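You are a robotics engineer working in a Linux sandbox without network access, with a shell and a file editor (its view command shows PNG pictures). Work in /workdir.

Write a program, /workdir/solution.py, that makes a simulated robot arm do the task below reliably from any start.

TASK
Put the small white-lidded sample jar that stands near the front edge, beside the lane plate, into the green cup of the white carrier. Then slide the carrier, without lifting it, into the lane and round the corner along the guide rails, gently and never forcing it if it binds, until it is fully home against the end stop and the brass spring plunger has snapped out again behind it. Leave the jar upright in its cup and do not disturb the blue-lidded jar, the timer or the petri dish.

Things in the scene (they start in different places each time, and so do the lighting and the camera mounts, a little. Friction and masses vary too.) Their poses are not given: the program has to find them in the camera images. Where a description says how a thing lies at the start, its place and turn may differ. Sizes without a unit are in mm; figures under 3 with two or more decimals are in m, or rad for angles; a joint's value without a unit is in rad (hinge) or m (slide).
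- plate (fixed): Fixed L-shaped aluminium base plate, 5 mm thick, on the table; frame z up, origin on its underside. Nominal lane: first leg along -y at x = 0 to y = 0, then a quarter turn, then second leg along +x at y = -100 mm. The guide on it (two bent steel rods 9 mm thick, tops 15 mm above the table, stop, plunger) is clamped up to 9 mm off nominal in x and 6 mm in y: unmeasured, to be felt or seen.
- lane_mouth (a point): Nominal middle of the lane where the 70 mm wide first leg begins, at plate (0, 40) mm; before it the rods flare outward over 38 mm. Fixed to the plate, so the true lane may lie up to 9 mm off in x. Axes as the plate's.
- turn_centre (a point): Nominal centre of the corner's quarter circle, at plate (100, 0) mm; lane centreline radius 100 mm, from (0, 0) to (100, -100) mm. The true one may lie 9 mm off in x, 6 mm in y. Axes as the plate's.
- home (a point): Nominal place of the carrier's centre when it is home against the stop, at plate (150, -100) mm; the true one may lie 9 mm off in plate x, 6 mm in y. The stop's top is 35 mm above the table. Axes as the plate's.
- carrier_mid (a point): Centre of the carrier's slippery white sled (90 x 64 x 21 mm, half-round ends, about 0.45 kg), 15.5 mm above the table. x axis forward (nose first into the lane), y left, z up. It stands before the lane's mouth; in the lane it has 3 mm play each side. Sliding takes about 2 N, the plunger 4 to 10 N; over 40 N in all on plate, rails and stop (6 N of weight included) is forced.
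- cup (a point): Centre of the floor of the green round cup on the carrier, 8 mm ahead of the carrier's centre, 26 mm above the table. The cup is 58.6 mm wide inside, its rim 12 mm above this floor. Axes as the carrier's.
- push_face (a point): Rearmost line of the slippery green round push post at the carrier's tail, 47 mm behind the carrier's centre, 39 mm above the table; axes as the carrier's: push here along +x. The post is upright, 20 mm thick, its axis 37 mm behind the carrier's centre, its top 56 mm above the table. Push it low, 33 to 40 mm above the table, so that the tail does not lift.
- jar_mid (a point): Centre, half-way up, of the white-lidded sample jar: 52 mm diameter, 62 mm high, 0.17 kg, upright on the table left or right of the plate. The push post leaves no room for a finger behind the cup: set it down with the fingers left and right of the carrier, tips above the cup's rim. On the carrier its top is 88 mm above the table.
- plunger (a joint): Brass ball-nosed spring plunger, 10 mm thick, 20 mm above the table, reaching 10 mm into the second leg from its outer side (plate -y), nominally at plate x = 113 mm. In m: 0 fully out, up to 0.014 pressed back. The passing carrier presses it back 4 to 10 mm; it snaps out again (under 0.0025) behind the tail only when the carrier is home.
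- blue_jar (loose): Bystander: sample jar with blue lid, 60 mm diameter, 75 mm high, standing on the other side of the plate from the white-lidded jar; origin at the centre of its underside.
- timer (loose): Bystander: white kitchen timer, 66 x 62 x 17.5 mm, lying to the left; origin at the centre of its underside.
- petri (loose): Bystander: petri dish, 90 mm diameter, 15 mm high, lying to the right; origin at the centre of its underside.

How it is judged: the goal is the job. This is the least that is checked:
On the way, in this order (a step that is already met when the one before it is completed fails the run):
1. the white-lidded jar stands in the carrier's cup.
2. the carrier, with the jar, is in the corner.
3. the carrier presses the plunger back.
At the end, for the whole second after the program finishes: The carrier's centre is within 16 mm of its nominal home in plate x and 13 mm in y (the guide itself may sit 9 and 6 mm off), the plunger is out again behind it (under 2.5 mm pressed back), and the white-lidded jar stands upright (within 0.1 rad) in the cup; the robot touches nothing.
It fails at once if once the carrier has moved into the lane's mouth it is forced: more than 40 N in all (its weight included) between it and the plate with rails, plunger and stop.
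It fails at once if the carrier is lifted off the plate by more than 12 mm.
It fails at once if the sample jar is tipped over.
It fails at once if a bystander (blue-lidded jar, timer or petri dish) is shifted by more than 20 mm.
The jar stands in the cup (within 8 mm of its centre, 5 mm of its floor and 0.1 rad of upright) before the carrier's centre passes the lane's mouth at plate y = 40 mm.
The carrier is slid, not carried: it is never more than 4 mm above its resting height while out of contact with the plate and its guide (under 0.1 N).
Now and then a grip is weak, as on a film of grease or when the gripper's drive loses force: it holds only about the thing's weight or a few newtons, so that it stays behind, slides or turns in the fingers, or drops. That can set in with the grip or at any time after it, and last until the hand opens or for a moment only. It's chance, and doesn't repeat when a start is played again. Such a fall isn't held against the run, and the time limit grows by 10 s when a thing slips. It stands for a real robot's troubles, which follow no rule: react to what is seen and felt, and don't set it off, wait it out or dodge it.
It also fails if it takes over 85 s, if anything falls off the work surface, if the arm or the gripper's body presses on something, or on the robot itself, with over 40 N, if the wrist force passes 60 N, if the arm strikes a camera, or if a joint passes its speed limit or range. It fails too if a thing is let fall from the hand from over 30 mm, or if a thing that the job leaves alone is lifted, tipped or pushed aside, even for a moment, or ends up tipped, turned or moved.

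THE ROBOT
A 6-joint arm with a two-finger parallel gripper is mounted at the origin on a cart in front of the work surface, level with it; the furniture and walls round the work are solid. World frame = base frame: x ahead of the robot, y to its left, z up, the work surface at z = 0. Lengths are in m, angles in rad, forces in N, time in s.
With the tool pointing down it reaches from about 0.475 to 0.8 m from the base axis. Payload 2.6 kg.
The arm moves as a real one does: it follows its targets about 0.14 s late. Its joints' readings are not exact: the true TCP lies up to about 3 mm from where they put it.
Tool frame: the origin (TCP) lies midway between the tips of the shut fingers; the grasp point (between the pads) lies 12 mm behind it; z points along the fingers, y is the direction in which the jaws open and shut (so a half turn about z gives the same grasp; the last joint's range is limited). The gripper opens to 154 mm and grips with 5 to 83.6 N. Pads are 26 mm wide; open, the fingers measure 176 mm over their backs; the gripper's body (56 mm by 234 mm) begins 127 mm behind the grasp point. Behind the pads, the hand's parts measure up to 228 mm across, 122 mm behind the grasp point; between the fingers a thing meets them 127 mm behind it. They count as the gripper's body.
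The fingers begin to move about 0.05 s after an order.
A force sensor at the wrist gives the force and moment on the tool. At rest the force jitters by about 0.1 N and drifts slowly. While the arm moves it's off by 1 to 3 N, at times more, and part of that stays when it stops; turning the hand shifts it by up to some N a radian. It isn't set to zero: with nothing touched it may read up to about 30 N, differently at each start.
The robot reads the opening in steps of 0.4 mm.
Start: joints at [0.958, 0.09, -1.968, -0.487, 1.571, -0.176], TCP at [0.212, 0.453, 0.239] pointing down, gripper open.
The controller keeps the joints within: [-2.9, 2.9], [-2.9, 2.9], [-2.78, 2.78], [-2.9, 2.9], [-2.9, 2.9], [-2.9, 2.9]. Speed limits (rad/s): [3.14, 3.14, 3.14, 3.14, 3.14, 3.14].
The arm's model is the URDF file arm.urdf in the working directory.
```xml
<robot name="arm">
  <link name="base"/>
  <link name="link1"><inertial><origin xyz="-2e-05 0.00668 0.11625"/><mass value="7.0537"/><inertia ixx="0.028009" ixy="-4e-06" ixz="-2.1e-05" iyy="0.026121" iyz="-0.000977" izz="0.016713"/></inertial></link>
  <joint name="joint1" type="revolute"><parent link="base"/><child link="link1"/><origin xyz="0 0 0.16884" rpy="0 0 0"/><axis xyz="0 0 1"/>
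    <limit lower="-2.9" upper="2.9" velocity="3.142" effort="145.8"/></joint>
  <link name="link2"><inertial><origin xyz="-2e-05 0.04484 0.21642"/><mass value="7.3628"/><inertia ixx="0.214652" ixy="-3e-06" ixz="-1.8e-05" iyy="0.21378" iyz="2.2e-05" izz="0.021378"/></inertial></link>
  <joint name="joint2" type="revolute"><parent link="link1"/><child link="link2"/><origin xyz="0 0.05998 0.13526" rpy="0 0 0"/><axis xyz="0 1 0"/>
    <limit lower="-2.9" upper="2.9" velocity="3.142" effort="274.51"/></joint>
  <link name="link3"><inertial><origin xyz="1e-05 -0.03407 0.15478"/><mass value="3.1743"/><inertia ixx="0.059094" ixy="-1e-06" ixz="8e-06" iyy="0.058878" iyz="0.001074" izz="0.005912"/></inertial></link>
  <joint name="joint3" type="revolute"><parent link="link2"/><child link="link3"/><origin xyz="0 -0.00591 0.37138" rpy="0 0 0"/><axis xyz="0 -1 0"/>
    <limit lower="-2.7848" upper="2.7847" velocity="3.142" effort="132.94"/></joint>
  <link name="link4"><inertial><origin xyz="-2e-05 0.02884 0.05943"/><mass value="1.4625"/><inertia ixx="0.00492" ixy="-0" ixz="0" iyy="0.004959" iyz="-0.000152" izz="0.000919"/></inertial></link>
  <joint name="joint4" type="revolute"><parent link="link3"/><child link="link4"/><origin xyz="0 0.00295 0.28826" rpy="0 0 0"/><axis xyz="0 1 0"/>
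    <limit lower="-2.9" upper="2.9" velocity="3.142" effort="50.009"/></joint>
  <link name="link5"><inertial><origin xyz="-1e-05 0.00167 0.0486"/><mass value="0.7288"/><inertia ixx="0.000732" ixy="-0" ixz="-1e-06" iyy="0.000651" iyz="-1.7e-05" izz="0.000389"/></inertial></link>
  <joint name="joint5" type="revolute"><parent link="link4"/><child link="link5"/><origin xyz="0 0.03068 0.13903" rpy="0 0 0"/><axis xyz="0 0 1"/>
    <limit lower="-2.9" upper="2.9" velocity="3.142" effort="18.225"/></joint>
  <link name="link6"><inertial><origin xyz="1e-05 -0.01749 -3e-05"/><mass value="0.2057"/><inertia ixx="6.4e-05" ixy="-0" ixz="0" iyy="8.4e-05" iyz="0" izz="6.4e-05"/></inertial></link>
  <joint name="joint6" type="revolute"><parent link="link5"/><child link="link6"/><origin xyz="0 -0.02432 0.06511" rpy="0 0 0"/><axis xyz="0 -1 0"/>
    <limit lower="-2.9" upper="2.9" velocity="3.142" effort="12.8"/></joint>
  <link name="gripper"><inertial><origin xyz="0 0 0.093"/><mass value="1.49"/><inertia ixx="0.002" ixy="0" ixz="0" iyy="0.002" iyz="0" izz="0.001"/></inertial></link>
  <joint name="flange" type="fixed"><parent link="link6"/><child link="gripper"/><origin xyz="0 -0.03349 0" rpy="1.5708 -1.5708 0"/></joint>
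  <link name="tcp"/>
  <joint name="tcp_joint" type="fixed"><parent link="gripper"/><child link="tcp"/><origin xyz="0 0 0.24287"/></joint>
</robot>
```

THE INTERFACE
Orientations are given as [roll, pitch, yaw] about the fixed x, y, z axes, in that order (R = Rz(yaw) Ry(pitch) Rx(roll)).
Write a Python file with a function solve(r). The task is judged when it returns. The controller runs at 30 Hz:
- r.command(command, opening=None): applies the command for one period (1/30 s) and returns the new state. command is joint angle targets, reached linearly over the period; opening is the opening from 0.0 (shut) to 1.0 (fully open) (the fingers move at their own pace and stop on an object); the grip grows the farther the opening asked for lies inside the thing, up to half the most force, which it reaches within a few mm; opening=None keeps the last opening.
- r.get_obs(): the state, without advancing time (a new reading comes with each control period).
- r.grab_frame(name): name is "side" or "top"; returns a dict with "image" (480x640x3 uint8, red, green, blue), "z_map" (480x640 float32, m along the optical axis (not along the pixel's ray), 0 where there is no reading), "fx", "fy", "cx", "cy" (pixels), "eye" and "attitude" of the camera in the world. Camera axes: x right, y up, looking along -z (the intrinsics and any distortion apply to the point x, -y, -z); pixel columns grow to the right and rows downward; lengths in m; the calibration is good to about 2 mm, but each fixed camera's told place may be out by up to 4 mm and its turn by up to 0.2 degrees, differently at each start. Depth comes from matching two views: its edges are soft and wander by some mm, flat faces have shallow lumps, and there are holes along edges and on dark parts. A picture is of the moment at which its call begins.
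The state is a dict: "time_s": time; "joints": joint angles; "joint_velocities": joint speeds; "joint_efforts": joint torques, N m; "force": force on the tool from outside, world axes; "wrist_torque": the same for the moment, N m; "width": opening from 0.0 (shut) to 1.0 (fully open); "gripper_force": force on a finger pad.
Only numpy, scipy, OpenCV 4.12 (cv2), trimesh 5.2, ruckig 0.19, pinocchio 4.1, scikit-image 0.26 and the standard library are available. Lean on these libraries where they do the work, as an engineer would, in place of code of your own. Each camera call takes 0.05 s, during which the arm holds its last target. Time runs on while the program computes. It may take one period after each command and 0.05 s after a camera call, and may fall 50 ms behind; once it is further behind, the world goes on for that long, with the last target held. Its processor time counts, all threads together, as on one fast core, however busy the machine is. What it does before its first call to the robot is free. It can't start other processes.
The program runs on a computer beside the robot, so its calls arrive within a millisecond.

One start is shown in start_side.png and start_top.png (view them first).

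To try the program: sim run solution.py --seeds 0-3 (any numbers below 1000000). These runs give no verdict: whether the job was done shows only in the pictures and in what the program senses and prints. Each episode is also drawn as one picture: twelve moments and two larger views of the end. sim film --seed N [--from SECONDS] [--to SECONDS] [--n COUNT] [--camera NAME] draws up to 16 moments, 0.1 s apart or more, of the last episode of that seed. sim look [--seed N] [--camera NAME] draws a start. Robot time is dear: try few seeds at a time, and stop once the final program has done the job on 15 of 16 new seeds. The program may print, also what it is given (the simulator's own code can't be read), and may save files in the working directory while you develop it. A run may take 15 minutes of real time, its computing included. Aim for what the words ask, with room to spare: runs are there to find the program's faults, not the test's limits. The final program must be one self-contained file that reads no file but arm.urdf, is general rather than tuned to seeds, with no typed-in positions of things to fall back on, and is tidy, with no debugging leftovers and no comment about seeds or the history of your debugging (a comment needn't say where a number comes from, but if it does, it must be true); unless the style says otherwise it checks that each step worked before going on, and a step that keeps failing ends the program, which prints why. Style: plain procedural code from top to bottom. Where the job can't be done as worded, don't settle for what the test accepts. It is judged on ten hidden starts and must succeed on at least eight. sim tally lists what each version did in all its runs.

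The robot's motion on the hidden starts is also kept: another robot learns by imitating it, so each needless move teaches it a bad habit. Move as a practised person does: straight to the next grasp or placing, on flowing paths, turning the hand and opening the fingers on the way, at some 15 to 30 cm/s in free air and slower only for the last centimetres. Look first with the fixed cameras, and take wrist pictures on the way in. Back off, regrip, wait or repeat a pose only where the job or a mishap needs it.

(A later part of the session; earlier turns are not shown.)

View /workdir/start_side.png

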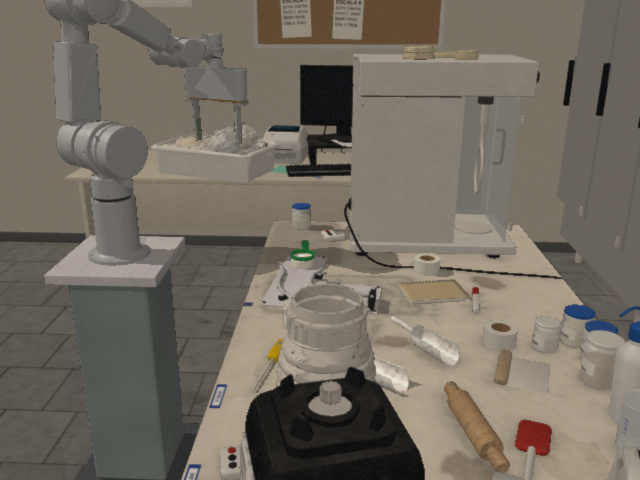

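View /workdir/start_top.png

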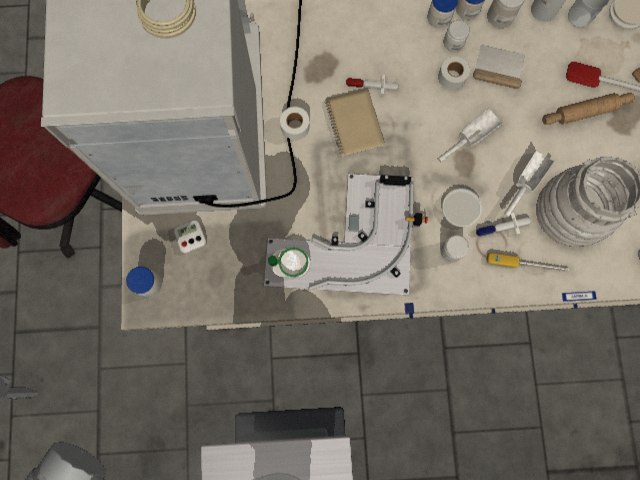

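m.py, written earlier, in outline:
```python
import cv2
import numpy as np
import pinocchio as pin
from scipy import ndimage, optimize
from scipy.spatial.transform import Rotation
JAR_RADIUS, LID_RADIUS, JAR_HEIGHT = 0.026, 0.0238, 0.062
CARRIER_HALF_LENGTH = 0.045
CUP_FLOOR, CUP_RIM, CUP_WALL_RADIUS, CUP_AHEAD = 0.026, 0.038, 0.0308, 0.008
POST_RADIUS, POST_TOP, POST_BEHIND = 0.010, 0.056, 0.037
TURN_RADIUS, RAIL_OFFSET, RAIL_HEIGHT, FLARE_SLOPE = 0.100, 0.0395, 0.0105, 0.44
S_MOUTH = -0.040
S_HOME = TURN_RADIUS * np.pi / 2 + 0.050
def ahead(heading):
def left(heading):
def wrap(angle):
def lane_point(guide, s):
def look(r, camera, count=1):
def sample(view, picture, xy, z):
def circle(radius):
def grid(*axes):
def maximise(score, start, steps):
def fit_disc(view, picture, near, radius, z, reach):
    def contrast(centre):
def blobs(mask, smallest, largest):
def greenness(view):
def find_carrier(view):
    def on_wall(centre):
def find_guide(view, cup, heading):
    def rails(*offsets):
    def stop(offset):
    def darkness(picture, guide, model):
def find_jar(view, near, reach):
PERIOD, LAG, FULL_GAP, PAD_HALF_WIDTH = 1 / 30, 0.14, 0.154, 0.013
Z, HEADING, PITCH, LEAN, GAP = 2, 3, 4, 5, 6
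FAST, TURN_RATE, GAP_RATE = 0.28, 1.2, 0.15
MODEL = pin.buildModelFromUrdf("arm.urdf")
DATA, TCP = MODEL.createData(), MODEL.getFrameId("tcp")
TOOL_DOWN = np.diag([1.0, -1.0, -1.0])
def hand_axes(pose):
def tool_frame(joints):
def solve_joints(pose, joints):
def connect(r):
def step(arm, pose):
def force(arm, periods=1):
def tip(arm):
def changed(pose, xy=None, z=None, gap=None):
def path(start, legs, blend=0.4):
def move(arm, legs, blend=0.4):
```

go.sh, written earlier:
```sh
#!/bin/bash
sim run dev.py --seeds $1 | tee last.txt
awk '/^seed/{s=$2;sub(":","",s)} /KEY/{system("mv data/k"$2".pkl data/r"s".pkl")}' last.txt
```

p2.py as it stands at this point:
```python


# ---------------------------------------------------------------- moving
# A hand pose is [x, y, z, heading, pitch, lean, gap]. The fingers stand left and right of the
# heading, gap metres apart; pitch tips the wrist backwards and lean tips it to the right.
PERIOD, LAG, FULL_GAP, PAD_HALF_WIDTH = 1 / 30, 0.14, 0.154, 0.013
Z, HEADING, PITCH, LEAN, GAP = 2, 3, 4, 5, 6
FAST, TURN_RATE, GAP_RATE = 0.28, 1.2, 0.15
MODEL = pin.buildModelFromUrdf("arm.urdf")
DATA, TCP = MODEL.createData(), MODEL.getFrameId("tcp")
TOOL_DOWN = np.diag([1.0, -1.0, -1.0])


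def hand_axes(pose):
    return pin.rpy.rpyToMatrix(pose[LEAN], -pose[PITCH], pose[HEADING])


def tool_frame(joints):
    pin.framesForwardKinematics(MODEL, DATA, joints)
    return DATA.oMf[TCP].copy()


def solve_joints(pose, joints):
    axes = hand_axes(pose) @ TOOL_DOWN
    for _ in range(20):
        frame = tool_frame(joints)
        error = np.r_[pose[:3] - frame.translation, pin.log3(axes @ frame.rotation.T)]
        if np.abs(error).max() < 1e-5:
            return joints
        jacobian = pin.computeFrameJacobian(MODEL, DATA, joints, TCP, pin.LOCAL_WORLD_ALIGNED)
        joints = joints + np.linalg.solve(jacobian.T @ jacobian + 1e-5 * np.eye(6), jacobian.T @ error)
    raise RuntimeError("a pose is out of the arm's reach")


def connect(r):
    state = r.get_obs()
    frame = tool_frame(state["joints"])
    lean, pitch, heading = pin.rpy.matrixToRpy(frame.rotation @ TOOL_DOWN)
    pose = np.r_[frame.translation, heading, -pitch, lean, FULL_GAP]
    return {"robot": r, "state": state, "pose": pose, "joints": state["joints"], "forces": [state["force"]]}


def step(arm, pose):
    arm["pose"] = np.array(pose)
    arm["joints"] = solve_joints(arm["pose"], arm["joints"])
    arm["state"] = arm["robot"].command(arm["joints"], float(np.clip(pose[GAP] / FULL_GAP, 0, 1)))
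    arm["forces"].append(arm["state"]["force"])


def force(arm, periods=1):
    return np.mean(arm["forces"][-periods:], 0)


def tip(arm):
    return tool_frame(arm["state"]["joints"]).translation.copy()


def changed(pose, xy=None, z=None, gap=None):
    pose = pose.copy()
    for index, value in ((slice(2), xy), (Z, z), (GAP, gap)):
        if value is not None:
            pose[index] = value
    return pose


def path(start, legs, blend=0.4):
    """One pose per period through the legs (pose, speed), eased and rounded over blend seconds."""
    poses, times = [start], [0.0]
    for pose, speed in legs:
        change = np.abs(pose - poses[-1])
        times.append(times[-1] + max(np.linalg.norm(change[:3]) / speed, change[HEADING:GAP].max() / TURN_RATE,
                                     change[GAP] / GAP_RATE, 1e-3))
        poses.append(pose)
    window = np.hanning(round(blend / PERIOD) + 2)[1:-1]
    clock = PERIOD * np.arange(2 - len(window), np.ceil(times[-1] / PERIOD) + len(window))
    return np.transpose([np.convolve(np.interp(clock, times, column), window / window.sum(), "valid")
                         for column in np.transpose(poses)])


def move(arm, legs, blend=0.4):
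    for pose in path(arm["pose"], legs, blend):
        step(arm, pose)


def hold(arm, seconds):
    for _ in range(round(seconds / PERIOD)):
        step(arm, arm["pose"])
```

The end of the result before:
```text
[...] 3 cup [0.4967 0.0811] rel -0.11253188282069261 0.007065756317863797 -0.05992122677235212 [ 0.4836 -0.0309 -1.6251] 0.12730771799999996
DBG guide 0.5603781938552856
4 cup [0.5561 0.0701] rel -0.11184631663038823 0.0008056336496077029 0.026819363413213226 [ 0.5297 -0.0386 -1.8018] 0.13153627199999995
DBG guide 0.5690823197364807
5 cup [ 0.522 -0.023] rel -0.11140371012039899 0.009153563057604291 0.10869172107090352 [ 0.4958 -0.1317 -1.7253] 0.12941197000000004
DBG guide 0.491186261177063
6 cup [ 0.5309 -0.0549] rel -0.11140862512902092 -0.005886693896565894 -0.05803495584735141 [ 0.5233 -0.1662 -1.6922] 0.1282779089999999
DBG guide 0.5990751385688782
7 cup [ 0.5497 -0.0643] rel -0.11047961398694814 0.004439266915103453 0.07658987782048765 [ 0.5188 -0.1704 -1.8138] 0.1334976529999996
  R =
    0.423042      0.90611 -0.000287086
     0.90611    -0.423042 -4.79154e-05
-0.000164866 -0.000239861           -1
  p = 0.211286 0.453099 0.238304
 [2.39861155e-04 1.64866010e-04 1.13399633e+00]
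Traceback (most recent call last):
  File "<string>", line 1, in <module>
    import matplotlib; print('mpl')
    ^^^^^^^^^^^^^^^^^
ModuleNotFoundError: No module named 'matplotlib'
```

```bash
cd /workdir; sed -i 's/0.28, 1.2, 0.15/0.28, 1.8, 0.15/' p2.py; cat p1.py p2.py > m.py; cat m.py exp.py wrap.py > dev.py; ./go.sh 1,5
cat > lg.py <<'E'
import sys,pickle
from m import *
np.set_printoptions(precision=1,suppress=True,linewidth=200,floatmode='fixed')
L,F=pickle.load(open(f'data/r{sys.argv[1]}.pkl','rb'))
a,b,n=float(sys.argv[2]),float(sys.argv[3]),int(sys.argv[4])
f0=L[0][2]['force'];t0=L[0][2]['wrist_torque']
for q,o,s in L[::n]:
    if a<=s['time_s']<=b:
        c=tool_frame(q).translation.copy();m=tool_frame(s['joints']).translation.copy()
        print('%.2f'%s['time_s'],c*1e3,(m-c)*1e3,'g %.1f %.1f %.1f'%(o*154,s['width']*154,s['gripper_force']),s['force']-f0,(s['wrist_torque']-t0)*100, (s['joints']-q)*1e3 if len(sys.argv)>5 else '')
E
python3 lg.py 1 3.5 20 2 q
```

```text
seed 1: ran (14.35 s, 0.18 s of it while the program computed)
  peaks (forces smoothed over 0.04 s; joint_speed as a share of its limit): {'wrist_N': 12.71, 'joint_speed': 0.24}
  printed:
    KEY 836921
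    [ 0.21036787  0.45144145  0.23708664  1.13398941 -0.00643409  0.00116327
      0.154     ]
    DBG cup 0.2309006303548813 0.044528757862367735
    DBG guide 0.5749166011810303
    DBG jar 408 [ 0.52257411 -0.26480311  0.05432555] [ 0.52210322 -0.26509498] 2.7795310020446777
    down 0.04539999999999987 [0.50518978 0.05449804 0.04817778]
seed 5: ran (12.97 s, 0.17 s of it while the program computed)
  peaks (forces smoothed over 0.04 s; joint_speed as a share of its limit): {'wrist_N': 2.53, 'joint_speed': 0.43}
  printed:
    KEY 285766
    [ 0.21036463  0.45145444  0.23710723  1.13405767 -0.00637776  0.00116561
      0.154     ]
    DBG cup 0.19961421191692352 0.04476851353222067
    DBG guide 0.5671780109405518
    DBG jar 386 [0.47887103 0.19938089 0.05434088] [0.48201163 0.19867505] 2.757199287414551
    down 0.03999999999999984 [ 0.52203737 -0.02334124  0.04238492]
seed 1 drawn, picture: /workdir/pics/film_10_1.png
seed 5 drawn, picture: /workdir/pics/film_10_5.png
2 run
3.55 [ 519.1 -258.3   85.3] [-7.5 20.8 16.4] g 82.7 83.7 0.0 [-5.4  3.0 -0.8] [-1.5 -4.7  1.6] [ 22.9 -66.8 -54.7   3.2  -0.2 -58.1]
3.62 [ 521.1 -262.7   77.0] [-4.9 14.1 18.9] g 82.2 82.9 0.0 [-3.4  1.8 -0.3] [ -5.2 -10.0   0.4] [ 15.4 -63.1 -34.0  21.2  -0.3 -40.9]
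3.68 [ 521.9 -264.6   67.8] [-4.1  9.2 19.8] g 82.1 82.6 0.0 [-5.3  2.5 -1.5] [-0.5 -2.9  1.2] [  9.1 -59.9 -15.9  42.8  -0.2 -25.0]
3.75 [ 522.1 -265.1   58.0] [-2.7  5.3 20.8] g 82.0 82.2 0.0 [-2.7  3.2  0.1] [ 1.9 -2.0  0.6] [  4.9 -57.9  -3.5  55.2  -0.2 -13.0]
3.82 [ 522.1 -265.1   48.4] [-1.4  2.8 21.6] g 82.0 82.2 0.0 [-3.6  3.2  0.2] [ 3.2 -5.0  0.7] [  2.6 -56.8   3.0  60.0  -0.1  -6.0]
3.88 [ 522.1 -265.1   39.6] [-0.3  1.6 21.1] g 82.0 82.2 0.0 [-5.3  3.6 -1.1] [10.5 -0.1  2.8] [  1.9 -53.9   6.2  60.2   0.1  -2.7]
3.95 [ 522.1 -265.1   32.4] [ 1.6  0.0 20.3] g 82.0 81.8 0.0 [-6.1  3.2 -2.3] [ 8.2 -2.7  1.2] [  1.6 -48.7   8.9  54.0  -0.0  -1.5]
4.02 [ 522.1 -265.1   27.2] [ 2.9 -1.0 17.9] g 82.0 81.8 0.0 [-4.6  3.7 -0.5] [ 7.4 -7.0  2.8] [  1.5 -40.7   9.8  44.3   0.0  -0.9]
4.08 [ 522.1 -265.1   24.1] [ 2.6 -0.8 13.6] g 82.0 81.8 0.0 [-4.8  3.7 -0.3] [10.5 -2.4  2.6] [  1.5 -30.6   8.0  33.6   0.0  -0.6]
4.15 [ 522.1 -265.1   22.5] [ 2.0 -0.4  8.9] g 82.0 81.8 0.0 [-4.3  3.5 -0.1] [10.6 -0.7  2.7] [  1.4 -20.0   5.5  21.9   0.0  -0.4]
4.22 [ 522.1 -265.1   22.1] [ 1.3 -0.2  5.0] g 82.0 81.8 0.0 [-4.6  3.4 -0.6] [11.7  0.1  1.7] [  1.0 -11.1   3.6  12.6  -0.0  -0.3]
4.28 [ 522.1 -265.1   22.0] [ 1.0 -0.1  2.7] g 82.0 81.8 0.0 [-4.6  4.0 -0.6] [10.8 -0.2  1.7] [ 0.8 -5.7  2.3  6.5  0.0 -0.2]
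4.35 [ 522.1 -265.1   22.0] [ 1.0 -0.3  1.8] g 82.0 81.8 0.0 [-4.7  3.9  0.3] [ 8.9 -1.5  2.6] [ 0.6 -3.2  1.8  3.0  0.0 -0.1]
4.42 [ 522.1 -265.1   22.0] [ 0.9 -0.4  1.5] g 82.0 81.8 0.0 [-4.6  3.8  0.3] [10.2 -1.9  1.4] [ 0.4 -2.2  1.5  1.4  0.0 -0.1]
4.48 [ 522.1 -265.1   22.0] [ 0.7 -0.3  1.1] g 82.0 81.8 0.0 [-4.8  3.9  0.2] [11.3 -1.1  1.0] [ 0.3 -1.6  1.1  0.8 -0.0 -0.1]
4.55 [ 522.1 -265.1   22.0] [ 0.6 -0.3  0.9] g 82.0 81.8 0.0 [-4.4  3.8  0.2] [ 9.2 -1.9  1.4] [ 0.2 -1.2  0.8  0.5 -0.0 -0.1]
4.62 [ 522.1 -265.1   22.0] [ 0.4 -0.2  0.6] g 82.0 81.8 0.0 [-4.6  3.8  0.1] [ 9.7 -0.5  1.4] [ 0.1 -0.9  0.5  0.4 -0.0 -0.1]
4.68 [ 522.1 -265.1   22.0] [ 0.3 -0.2  0.4] g 82.0 81.8 0.0 [-4.6  3.8  0.0] [ 8.5 -1.2  3.2] [ 0.1 -0.6  0.4  0.2  0.0 -0.0]
4.75 [ 522.1 -265.1   22.0] [ 0.2 -0.1  0.3] g 81.0 81.8 0.0 [-4.6  4.0  0.2] [ 8.4 -1.1  1.7] [-0.0 -0.4  0.2  0.2  0.1 -0.0]
4.82 [ 522.1 -265.1   22.0] [ 0.1 -0.1  0.2] g 79.0 81.1 0.0 [-4.7  4.0  0.0] [ 9.7 -1.1  3.1] [-0.0 -0.3  0.2  0.1  0.0 -0.0]
4.88 [ 522.1 -265.1   22.0] [ 0.1 -0.1  0.2] g 77.0 79.2 0.0 [-4.7  3.8 -0.0] [ 9.4 -1.6  0.5] [-0.0 -0.2  0.2  0.0 -0.0 -0.1]
4.95 [ 522.1 -265.1   22.0] [ 0.0 -0.1  0.1] g 75.0 77.4 0.0 [-4.8  3.7  0.2] [ 9.4 -0.7  1.8] [-0.0 -0.1  0.1  0.1  0.0  0.0]
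5.02 [ 522.1 -265.1   22.0] [ 0.0 -0.0  0.1] g 73.0 75.5 0.0 [-4.8  3.8  0.2] [ 9.7 -2.4  1.5] [-0.0 -0.1  0.1  0.1 -0.0  0.0]
5.08 [ 522.1 -265.1   22.0] [ 0.0 -0.0  0.0] g 71.0 73.3 0.0 [-4.8  4.0  0.2] [9.4 0.6 1.6] [ 0.0 -0.1  0.0  0.0  0.0 -0.0]
5.15 [ 522.1 -265.1   22.0] [0.0 0.0 0.0] g 69.0 71.5 0.0 [-4.7  3.8  0.3] [ 9.3 -0.4  2.6] [ 0.0 -0.0  0.1  0.0  0.0 -0.0]
5.22 [ 522.1 -265.1   22.0] [-0.0 -0.0 -0.0] g 67.0 69.2 0.0 [-4.8  3.9  0.2] [ 9.5 -1.6  1.7] [-0.0  0.0  0.0  0.0 -0.0  0.0]
5.28 [ 522.1 -265.1   22.0] [-0.0 -0.0  0.0] g 65.0 67.4 0.0 [-4.8  3.9  0.1] [10.1 -1.2 -0.4] [-0.1  0.0  0.0  0.0  0.0  0.0]
5.35 [ 522.1 -265.1   22.0] [ 0.0 -0.0  0.0] g 63.0 65.5 0.0 [-4.7  3.8  0.1] [ 9.1 -2.4 -1.2] [-0.0 -0.0  0.0 -0.0  0.0  0.0]
5.42 [ 522.1 -265.1   22.0] [ 0.0 -0.0  0.0] g 61.0 63.3 0.0 [-4.6  3.9  0.1] [10.3 -1.3  0.8] [ 0.0  0.0  0.0  0.0  0.0 -0.0]
5.48 [ 522.1 -265.1   22.0] [ 0.0 -0.0  0.0] g 59.0 61.5 0.0 [-4.8  4.0  0.1] [ 9.8 -2.1  2.0] [-0.0 -0.0  0.0 -0.0  0.0  0.0]
5.55 [ 522.1 -265.1   22.0] [-0.0  0.0 -0.0] g 57.0 59.2 0.0 [-4.8  3.8  0.2] [ 9.0 -1.5  1.7] [-0.0  0.0 -0.0  0.0  0.0 -0.0]
5.62 [ 522.1 -265.1   22.0] [0.3 0.0 0.1] g 55.0 57.4 0.5 [-3.8  4.2  0.3] [  6.0 -27.9   2.7] [ 0.0 -0.0  0.2 -0.4  0.5 -0.0]
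5.68 [ 522.1 -265.1   22.0] [ 0.6 -0.1  0.4] g 53.0 55.5 0.5 [-3.6  3.9  0.7] [ 10.1 -29.1   2.6] [ 0.1 -0.2  0.3 -1.1  0.5 -0.0]
5.75 [ 522.1 -265.1   22.0] [ 0.4 -0.1  0.3] g 51.0 53.3 0.4 [-3.9  4.3  0.3] [  9.9 -23.5   1.0] [ 0.0 -0.1  0.2 -0.9  0.3  0.0]
5.82 [ 522.1 -265.1   22.0] [ 0.5 -0.1  0.4] g 49.0 51.5 0.5 [-3.8  3.9  0.4] [  9.8 -29.0   3.5] [ 0.1 -0.1  0.3 -1.1  0.5 -0.0]
5.88 [ 522.1 -265.1   22.0] [ 0.5 -0.1  0.4] g 47.0 50.4 41.8 [-4.1  4.0  1.0] [ 15.2 -14.7   3.1] [ 0.1 -0.2  0.3 -1.0  0.4  0.0]
5.95 [ 522.1 -265.1   22.0] [ 0.5 -0.1  0.4] g 45.0 50.4 41.8 [-4.2  4.0  0.9] [ 14.1 -17.5   2.9] [ 0.2 -0.1  0.3 -1.0  0.4 -0.0]
6.02 [ 522.1 -265.1   22.0] [ 0.5 -0.1  0.4] g 43.0 50.4 41.8 [-4.1  4.1  1.1] [ 14.8 -19.3   2.1] [ 0.1 -0.1  0.3 -1.0  0.5 -0.0]
6.08 [ 522.1 -265.1   22.0] [ 0.5 -0.1  0.4] g 41.0 50.4 41.8 [-4.0  3.9  1.2] [ 12.8 -17.9   2.9] [ 0.1 -0.1  0.2 -1.0  0.4 -0.0]
6.15 [ 522.1 -265.1   22.0] [ 0.5 -0.1  0.4] g 41.0 50.4 41.8 [-4.1  4.0  1.2] [ 13.5 -19.7   1.7] [ 0.1 -0.1  0.3 -1.0  0.4 -0.1]
6.22 [ 522.1 -265.1   22.0] [ 0.5 -0.1  0.4] g 41.0 50.4 41.8 [-4.1  4.0  1.1] [ 11.8 -18.8   3.0] [ 0.1 -0.2  0.3 -1.0  0.4 -0.0]
6.28 [ 522.1 -265.1   22.0] [ 0.5 -0.1  0.4] g 41.0 50.4 41.8 [-4.1  4.0  1.0] [ 14.1 -18.9   3.6] [ 0.1 -0.1  0.3 -1.0  0.5 -0.0]
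6.45 [ 522.1 -265.1   22.3] [ 0.5 -0.1  0.1] g 41.0 50.4 41.8 [-4.1  3.9  1.1] [ 12.9 -17.3   1.9] [ 0.1  0.7  0.2 -2.0  0.4 -0.0]
6.52 [ 522.1 -265.1   24.5] [ 0.5 -0.1 -2.1] g 41.0 50.4 41.8 [-4.2  3.9  1.2] [ 13.7 -17.5   2.4] [ 0.1  6.4 -0.3 -7.9  0.4 -0.0]
6.58 [ 522.1 -265.1   30.2] [ 0.5 -0.1 -7.8] g 41.0 50.4 41.8 [-4.1  3.9  1.2] [ 13.2 -17.4   1.2] [  0.1  20.9  -1.6 -23.9   0.5  -0.1]
6.65 [ 522.1 -265.1   39.7] [ -0.6   0.4 -17.3] g 41.0 50.4 41.8 [-3.3  2.2 -2.2] [  1.0 -20.9   2.4] [ -0.1  43.2  -4.9 -45.8   0.0   0.0]
6.72 [ 522.1 -265.1   52.1] [ -3.7   2.4 -26.9] g 41.0 50.4 41.8 [-6.7  2.4 -4.4] [14.9  8.7  2.1] [ -0.3  60.8 -11.6 -60.0  -0.0  -0.0]
6.78 [ 522.1 -265.0   65.3] [ -3.7   2.7 -30.5] g 41.0 50.4 41.8 [-5.5  4.5 -2.5] [  7.1 -13.6   2.6] [  0.0  68.2 -17.7 -74.5   0.2  -0.2]
6.85 [ 522.0 -263.7   77.5] [ -4.8   1.9 -31.8] g 41.0 50.4 41.8 [-5.5  4.5 -3.4] [8.7 3.1 3.0] [ -2.1  68.8 -21.7 -77.2  -0.1  -1.9]
6.92 [ 521.8 -258.9   87.0] [ -4.5  -2.6 -28.9] g 41.0 50.4 41.8 [-6.7  5.0 -2.5] [13.4 -1.2  1.6] [ -8.4  64.0 -14.9 -66.1   0.2  -7.5]
6.98 [ 521.2 -249.2   92.6] [ -3.5 -12.8 -21.5] g 41.0 50.4 41.8 [-4.5  2.9 -0.5] [  3.0 -11.9   2.6] [-21.9  54.9   2.6 -44.2   0.0 -17.7]
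7.05 [ 520.5 -235.2   94.7] [ -3.4 -25.7 -13.3] g 41.0 50.4 41.8 [-6.0  1.6 -2.1] [-16.8  24.5   1.2] [-40.0  45.5  24.6 -16.4  -1.2 -29.5]
7.12 [ 519.6 -218.9   95.0] [  0.0 -35.6  -4.9] g 41.0 50.4 41.8 [-5.1  3.4  2.1] [-20.4 -12.0   1.7] [-52.3  37.3  44.7   3.1  -0.6 -39.6]
7.18 [ 518.7 -202.3   95.0] [  0.5 -38.5  -1.8] g 41.0 50.4 41.8 [-5.2  2.7 -0.3] [-13.4 -13.3   2.1] [-57.9  31.6  51.4  16.6  -0.4 -45.6]
7.25 [ 517.8 -185.6   95.0] [ -2.3 -36.7  -3.8] g 41.0 50.4 41.8 [-4.9  3.7 -2.9] [17.2  3.1  2.3] [-59.8  29.3  49.0  28.8   0.2 -49.2]
7.32 [ 516.8 -169.0   95.0] [ -3.2 -36.4  -4.4] g 41.0 50.4 41.8 [-6.0  2.4 -2.4] [12.3  1.9  0.6] [-61.6  27.7  45.8  30.6  -0.0 -51.6]
7.38 [ 515.9 -152.3   95.0] [ -2.4 -36.9  -3.7] g 41.0 50.4 41.8 [-5.8  3.1 -0.9] [ 7.8 -7.9  3.3] [-63.1  25.5  43.3  28.5   0.0 -53.4]
7.45 [ 515.0 -135.7   95.0] [ -2.2 -36.9  -3.5] g 41.0 50.4 41.8 [-3.8  3.9  0.5] [ 8.5 -4.6  2.2] [-64.5  23.6  40.1  27.0   0.0 -55.0]
7.52 [ 514.1 -119.1   95.0] [ -2.2 -36.9  -3.5] g 41.0 50.4 41.8 [-5.1  3.5 -1.2] [ 9.5 -2.6  2.5] [-65.9  21.9  36.5  25.5  -0.0 -56.4]
7.58 [ 513.2 -102.4   95.0] [ -2.0 -37.0  -3.4] g 41.0 50.4 41.8 [-5.5  3.8 -1.4] [10.7 -4.1  2.7] [-67.2  20.0  32.9  23.6   0.1 -57.9]
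7.65 [512.3 -85.8  95.0] [ -1.8 -37.1  -3.3] g 41.0 50.4 41.8 [-5.5  2.5 -1.0] [10.3 -3.5  1.6] [-68.6  18.2  29.4  21.7   0.0 -59.2]
7.72 [511.4 -69.1  95.0] [ -1.7 -37.2  -3.2] g 41.0 50.4 41.8 [-4.3  3.6 -0.8] [ 9.4 -2.6  2.3] [-69.8  16.2  25.7  19.8   0.1 -60.5]
7.78 [510.5 -52.5  95.0] [ -1.6 -37.3  -3.1] g 41.0 50.4 41.8 [-5.3  2.1 -0.1] [10.4 -3.9  1.5] [-71.0  14.3  22.0  17.9   0.0 -61.7]
7.85 [509.6 -35.9  95.0] [ -1.4 -37.4  -3.1] g 41.0 50.4 41.8 [-6.3  5.1 -1.8] [10.3 -4.7  1.2] [-72.1  12.4  18.3  15.9   0.1 -62.8]
7.92 [508.7 -19.2  95.0] [ -1.3 -37.5  -3.1] g 41.0 50.4 41.8 [-6.1  2.9 -0.3] [ 9.3 -4.0  2.5] [-73.1  10.5  14.4  14.1  -0.0 -63.7]
7.98 [507.7  -2.6  95.0] [ -1.1 -37.7  -2.9] g 41.0 50.4 41.8 [-5.5  3.9 -0.1] [10.0 -1.5  1.1] [-74.1   8.5  10.7  12.1   0.0 -64.6]
8.05 [506.8  14.0  95.0] [ -1.0 -37.7  -3.0] g 41.0 50.4 41.8 [-5.9  5.4 -2.9] [11.3 -3.1  1.4] [-74.7   6.6   6.9  10.2   0.1 -65.2]
8.12 [506.0  29.7  94.6] [ -1.0 -36.8  -2.5] g 41.0 50.4 41.8 [-4.1  4.6 -1.3] [12.1 -2.6  3.1] [-73.4   3.5   3.4   9.8   0.1 -64.0]
8.18 [505.3  42.3  93.0] [ -0.9 -33.2  -0.9] g 41.0 50.4 41.8 [-4.8  4.3 -2.2] [15.7 -2.5  2.6] [-66.4  -2.5   1.7  13.7   0.2 -57.4]
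8.25 [504.9  50.3  89.5] [ -1.1 -26.0   2.5] g 41.0 50.4 41.8 [-6.2  5.3 -2.2] [24.2 -0.5  1.8] [-52.4 -12.9   2.4  23.8   0.5 -44.2]
8.32 [504.7  53.6  84.2] [ -0.3 -17.2   8.5] g 41.0 50.4 41.8 [-6.5  5.2 -0.6] [29.1  7.8  0.8] [-34.9 -28.2   5.2  36.2   0.6 -28.0]
8.38 [504.6  54.3  78.4] [ 1.4 -9.9 13.1] g 41.0 50.4 41.8 [-4.5  5.0  1.7] [28.0 -9.7  2.2] [-19.8 -37.4   8.8  42.2   0.7 -14.1]
8.45 [504.6  54.4  73.8] [ 0.8 -5.3 12.2] g 41.0 50.4 41.8 [-3.6  5.0 -1.3] [23.2 -3.6  2.3] [-10.8 -35.6   8.4  41.4   0.5  -6.0]
8.52 [504.6  54.4  71.1] [-0.5 -3.2  8.1] g 41.0 50.4 41.8 [-5.6  4.5 -2.1] [16.2  2.8  2.1] [ -6.5 -26.0   5.5  32.9   0.2  -2.3]
8.58 [504.6  54.4  70.1] [-1.2 -2.2  3.8] g 41.0 50.4 41.8 [-4.7  4.6 -2.9] [11.9  0.1  3.1] [ -4.6 -14.4   2.5  20.7   0.1  -0.8]
8.65 [504.6  54.4  70.0] [-1.1 -1.6  1.1] g 41.0 50.4 41.8 [-5.1  4.1 -2.4] [11.8 -2.1  3.8] [-3.3 -5.9  0.9 10.3  0.1 -0.3]
8.72 [504.6  54.4  70.0] [-0.6 -1.1  0.1] g 41.0 50.4 41.8 [-4.8  3.8 -2.1] [10.3 -1.1  0.8] [-2.4 -1.9  0.3  4.5  0.1 -0.1]
8.78 [504.6  54.4  70.0] [-0.0 -0.8  0.2] g 41.0 50.4 41.8 [-4.5  3.8 -1.7] [10.8 -1.4  2.1] [-1.6 -0.8  0.4  1.7  0.1 -0.0]
8.85 [504.6  54.4  70.0] [ 0.2 -0.5  0.3] g 41.0 50.4 41.8 [-4.6  3.7 -1.4] [10.5 -3.2  4.0] [-1.0 -0.7  0.4  0.6  0.1 -0.0]
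8.92 [504.6  54.4  70.0] [ 0.2 -0.3  0.3] g 41.0 50.4 41.8 [-5.1  4.0 -1.6] [10.1 -1.3  1.3] [-0.7 -0.6  0.2  0.3  0.1 -0.0]
8.98 [504.6  54.4  70.0] [ 0.2 -0.2  0.3] g 41.0 50.4 41.8 [-4.9  3.9 -1.5] [ 9.9 -0.8  1.0] [-0.3 -0.5  0.2  0.2  0.0 -0.0]
9.05 [504.6  54.4  70.0] [ 0.2 -0.1  0.2] g 41.0 50.4 41.8 [-4.7  3.8 -1.6] [10.3 -1.5  2.3] [-0.2 -0.4  0.1  0.0  0.1  0.0]
9.22 [504.6  54.4  69.4] [0.0 0.0 0.7] g 41.0 50.4 41.8 [-4.7  3.8 -1.4] [10.1 -2.0  1.4] [ 0.0 -2.0  0.5  2.3  0.1 -0.0]
9.28 [504.6  54.4  68.2] [0.1 0.0 1.8] g 41.0 50.4 41.8 [-4.7  3.9 -1.2] [10.2  0.5  1.4] [ 0.0 -5.3  1.3  6.1  0.0  0.1]
9.35 [504.6  54.4  67.0] [0.4 0.0 2.5] g 41.0 50.4 41.8 [-4.8  3.5 -1.1] [ 9.7 -3.1  0.9] [ 0.1 -7.0  1.9  7.8  0.0  0.0]
9.42 [504.6  54.4  65.8] [0.1 0.0 2.5] g 41.0 50.4 41.8 [-4.9  4.1 -1.7] [10.5  0.3  2.3] [ 0.0 -7.4  1.8  8.8  0.0  0.0]
9.48 [504.6  54.4  64.6] [-0.1  0.1  2.3] g 41.0 50.4 41.8 [-4.9  4.1 -1.7] [11.5 -1.1  1.5] [ 0.1 -7.3  1.7  9.2  0.1  0.1]
9.55 [504.6  54.4  63.4] [-0.1  0.0  2.3] g 41.0 50.4 41.8 [-4.5  4.2 -1.3] [ 9.5 -0.2  2.3] [ 0.1 -7.2  1.7  9.2  0.0  0.1]
9.62 [504.6  54.4  62.2] [-0.0  0.0  2.3] g 41.0 50.4 41.8 [-5.0  3.9 -1.2] [10.5 -1.8  0.6] [ 0.0 -7.3  1.7  9.2  0.0  0.0]
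9.68 [504.6  54.4  61.0] [-0.0  0.1  2.3] g 41.0 50.4 41.8 [-4.5  3.6 -1.4] [ 9.6 -1.1  3.3] [ 0.1 -7.3  1.7  9.1  0.0  0.0]
9.75 [504.6  54.4  59.8] [-0.0  0.1  2.3] g 41.0 50.4 41.8 [-4.7  3.9 -1.0] [11.7 -2.1  2.6] [ 0.1 -7.3  1.7  9.1  0.0 -0.0]
9.82 [504.6  54.4  58.6] [-0.0  0.0  2.3] g 41.0 50.4 41.8 [-4.3  3.7 -1.0] [ 9.9 -2.5  1.8] [ 0.1 -7.4  1.6  9.1  0.1  0.0]
9.88 [504.6  54.4  57.4] [0.1 0.0 2.4] g 41.0 50.4 41.8 [-4.7  3.7 -1.4] [ 8.8 -2.0  2.1] [ 0.0 -7.4  1.7  9.0  0.0  0.0]
9.95 [504.6  54.4  56.2] [0.0 0.0 2.4] g 41.0 50.4 41.8 [-4.9  3.8 -1.7] [12.1 -2.9  1.7] [ 0.0 -7.4  1.6  9.1  0.0  0.0]
10.02 [504.6  54.4  55.0] [0.0 0.1 2.4] g 41.0 50.4 41.8 [-4.7  4.1 -1.8] [10.0  0.1  0.9] [ 0.1 -7.5  1.6  9.0  0.1  0.1]
10.08 [504.6  54.4  53.8] [0.1 0.1 2.4] g 41.0 50.4 41.8 [-4.0  3.8 -1.3] [12.3 -5.2  2.2] [ 0.1 -7.5  1.6  8.9  0.1  0.0]
10.15 [504.6  54.4  52.6] [0.3 0.0 2.6] g 41.0 50.4 41.8 [-4.3  3.8 -0.6] [14.7 -9.7  2.3] [ 0.0 -7.6  1.8  8.7  0.1  0.0]
10.22 [504.6  54.4  51.4] [0.4 0.1 2.7] g 41.0 50.4 41.8 [-3.7  3.6 -0.7] [ 14.7 -18.2   2.4] [ 0.1 -7.6  1.8  8.4  0.2  0.0]
10.28 [504.6  54.4  50.2] [0.5 0.1 2.7] g 41.0 50.4 41.8 [-3.3  3.7 -0.9] [ 16.5 -26.8   2.9] [ 0.1 -7.7  1.9  8.3  0.3  0.0]
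10.35 [504.6  54.4  49.0] [0.5 0.1 2.7] g 41.0 50.4 41.8 [-3.5  3.9 -0.7] [ 18.6 -30.6   3.8] [ 0.1 -7.7  1.8  8.2  0.3 -0.0]
10.42 [504.6  54.4  47.8] [0.6 0.1 2.8] g 41.0 50.4 41.8 [-3.5  4.2 -0.9] [ 20.2 -36.6   3.0] [ 0.1 -7.7  1.9  8.2  0.4  0.0]
10.48 [504.6  54.4  46.6] [0.6 0.1 2.8] g 41.0 50.4 41.8 [-2.8  4.1 -0.5] [ 23.2 -42.4   2.9] [ 0.1 -7.8  1.8  8.1  0.5 -0.0]
10.55 [504.6  54.4  45.4] [0.6 0.1 2.8] g 41.0 50.4 41.7 [-8.4  4.7 10.4] [ 30.4 128.6   0.3] [ 0.1 -7.8  1.7  8.1  0.4  0.2]
10.62 [504.6  54.4  48.2] [ 1.4 -0.0 -0.1] g 42.2 50.4 41.7 [-8.9  4.4 14.9] [ 10.2 167.0   0.0] [ 0.3  3.3 -0.0 -7.7 -0.3  0.2]
10.68 [504.6  54.4  48.2] [ 1.5 -0.0 -0.0] g 51.0 50.4 41.7 [-7.9  4.1 12.1] [ 15.7 111.0  -0.7] [ 0.2  3.3 -0.0 -7.9 -0.0  0.2]
10.75 [504.6  54.4  48.2] [ 1.4 -0.0 -0.3] g 61.0 51.8 0.1 [-3.3  4.3  1.4] [ 11.1 -15.5   3.7] [ 0.0  3.7  0.2 -7.4  0.1  0.1]
10.82 [504.6  54.4  48.2] [-0.4 -0.0 -1.7] g 71.0 58.9 0.0 [-6.8  3.9 -1.7] [ 6.9 19.3  0.3] [-0.0  4.7 -1.5 -5.6 -0.2  0.0]
10.88 [504.6  54.4  48.2] [ 1.3  0.0 -0.3] g 76.0 68.1 0.0 [-3.8  3.8  1.9] [  9.1 -13.0   2.9] [ 0.2  3.7  0.1 -7.3  0.1  0.0]
10.95 [504.6  54.4  48.2] [-0.1 -0.1 -1.5] g 76.0 74.0 0.0 [-4.7  4.2 -0.2] [8.5 3.4 1.3] [-0.1  4.5 -0.9 -5.2 -0.0  0.0]
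11.02 [504.6  54.4  48.2] [-0.1  0.2 -1.4] g 76.0 75.5 0.0 [-4.7  4.0  0.6] [12.5 -2.4  2.0] [ 0.2  4.1 -0.4 -3.9  0.1 -0.0]
11.08 [504.6  54.4  48.2] [-0.4 -0.0 -1.6] g 76.0 75.9 0.0 [-5.3  3.4  1.0] [ 5.1 -4.1  1.9] [-0.1  4.2 -0.6 -3.3 -0.1  0.0]
11.25 [504.6  54.4  48.2] [-0.4  0.0 -1.1] g 76.0 75.9 0.0 [-4.3  3.9  0.5] [10.6 -3.4  2.0] [-0.1  2.4 -0.5 -1.6  0.1 -0.1]
11.32 [504.6  55.2  48.0] [-0.4 -0.7 -0.6] g 76.0 75.9 0.0 [-4.8  4.2  0.2] [10.6 -0.6  1.6] [-2.7  0.8 -1.2 -0.8  2.1 -2.7]
11.38 [504.7  57.9  47.6] [-0.4 -3.6  0.1] g 76.0 75.9 0.0 [-4.5  3.3  0.4] [ 6.6 -2.1  0.9] [-12.4  -2.0  -3.1   0.0   8.7 -11.5]
11.45 [504.8  63.6  46.6] [-0.9 -8.5  0.9] g 76.0 75.9 0.0 [-4.5  2.3 -0.3] [ 0.2 -2.8  1.2] [-28.4  -6.9  -7.7   0.6  19.0 -26.6]
11.52 [504.9  71.9  45.2] [ -1.7 -13.8   2.4] g 76.0 75.9 0.0 [-4.1  1.5 -0.2] [-3.4 -6.1  2.5] [-46.5 -14.4 -15.7  -1.0  31.5 -43.7]
11.58 [505.0  81.5  43.6] [ -2.1 -17.6   4.2] g 76.0 75.9 0.0 [-6.4  2.8  0.4] [3.7 3.7 1.7] [-59.7 -21.6 -24.2  -6.1  41.5 -57.1]
11.65 [505.2  91.3  41.9] [ -1.3 -19.4   5.4] g 76.0 75.9 0.0 [-5.0  1.9  0.9] [10.2 -3.5  3.3] [-66.2 -24.9 -29.4 -13.5  47.3 -64.2]
11.72 [505.4 101.2  40.3] [ -1.6 -19.9   5.3] g 76.0 75.9 0.0 [-4.4  1.7  0.5] [19.0 -0.5  0.6] [-68.0 -25.8 -34.5 -20.3  49.8 -67.2]
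11.78 [505.5 111.0  38.6] [ -1.8 -19.8   5.2] g 75.9 75.9 0.0 [-3.5  4.6 -0.5] [25.7 -4.0  1.3] [-67.5 -26.2 -39.1 -27.3  50.4 -67.9]
11.85 [505.6 119.9  37.1] [ -1.8 -18.8   5.1] g 75.0 75.9 0.0 [-5.8  4.1  1.5] [29.0 -2.5  1.0] [-63.7 -25.7 -41.5 -32.6  48.1 -65.1]
11.92 [505.8 126.8  35.9] [ -1.8 -15.8   4.5] g 71.9 74.8 0.0 [-4.5  5.2  0.6] [36.9 -2.8  1.4] [-53.6 -23.3 -39.3 -32.7  41.6 -55.9]
11.98 [505.8 130.7  35.3] [ -1.8 -10.8   3.7] g 65.9 72.2 0.0 [-3.8  3.5 -0.4] [47.1 -4.0  1.0] [-37.6 -18.9 -31.6 -26.4  31.0 -40.8]
12.05 [505.8 132.1  35.0] [-1.8 -5.3  2.8] g 57.4 67.0 0.0 [-3.7  5.6 -0.7] [54.2 -1.8  2.1] [-20.3 -13.8 -21.3 -16.6  19.4 -24.2]
12.12 [505.8 132.4  35.0] [-1.5 -1.4  2.0] g 47.6 59.6 0.0 [-4.4  6.2 -1.0] [54.9 -3.8  3.4] [ -7.7  -9.0 -12.1  -8.2   9.9 -11.4]
12.18 [505.8 132.4  35.0] [-1.0 -0.1  1.4] g 37.6 50.4 0.0 [-4.6  5.0 -0.1] [48.2 -5.0  2.2] [-2.2 -5.7 -6.5 -3.6  4.2 -4.7]
12.25 [505.8 132.4  35.0] [-0.8 -0.0  0.9] g 28.2 40.7 0.0 [-4.6  4.8 -0.3] [44.9 -4.2  1.1] [-0.7 -3.6 -3.8 -1.5  1.7 -1.8]
12.32 [505.8 132.4  35.0] [-0.6 -0.2  0.6] g 20.5 31.1 0.0 [-4.6  4.2 -0.4] [42.4 -6.5  1.4] [-0.6 -2.4 -2.6 -0.6  0.6 -0.6]
12.38 [505.8 132.4  35.0] [-0.4 -0.4  0.4] g 15.6 23.0 0.0 [-4.6  4.1 -0.4] [42.0 -4.1  2.0] [-0.6 -1.7 -1.8 -0.3  0.2 -0.2]
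12.45 [505.8 132.4  35.0] [-0.3 -0.3  0.2] g 13.5 17.0 0.0 [-4.7  4.2  0.0] [45.7 -2.9  0.9] [-0.6 -1.1 -1.2 -0.2  0.2  0.0]
12.52 [505.8 132.4  35.0] [-0.2 -0.4  0.1] g 13.0 14.4 0.0 [-4.9  4.3  0.2] [41.8 -3.0  1.3] [-0.7 -0.7 -0.9 -0.1 -0.0 -0.0]
12.58 [505.8 132.4  35.0] [-0.1 -0.3  0.1] g 13.0 13.3 0.0 [-4.7  4.4 -0.2] [44.1 -2.8  0.4] [-0.6 -0.5 -0.6 -0.1  0.0  0.0]
12.65 [505.8 132.4  35.0] [-0.1 -0.4  0.0] g 13.0 13.0 0.0 [-4.7  4.3  0.1] [40.6 -3.4  0.7] [-0.6 -0.3 -0.4  0.0 -0.0  0.0]
12.72 [505.8 132.4  35.0] [-0.0 -0.3  0.0] g 13.0 13.0 0.0 [-4.9  4.2  0.1] [42.2 -2.1  1.0] [-0.6 -0.2 -0.3 -0.0  0.0  0.0]
12.78 [505.8 132.4  35.0] [ 0.0 -0.3  0.0] g 13.0 13.0 0.0 [-4.8  4.3  0.0] [43.3 -4.3  1.4] [-0.6 -0.2 -0.2 -0.0  0.0  0.0]
12.85 [505.8 132.4  35.0] [ 0.1 -0.3  0.0] g 13.0 13.0 0.0 [-4.6  4.4  0.0] [44.6 -2.7 -0.2] [-0.6 -0.1 -0.1 -0.0  0.0  0.1]
```

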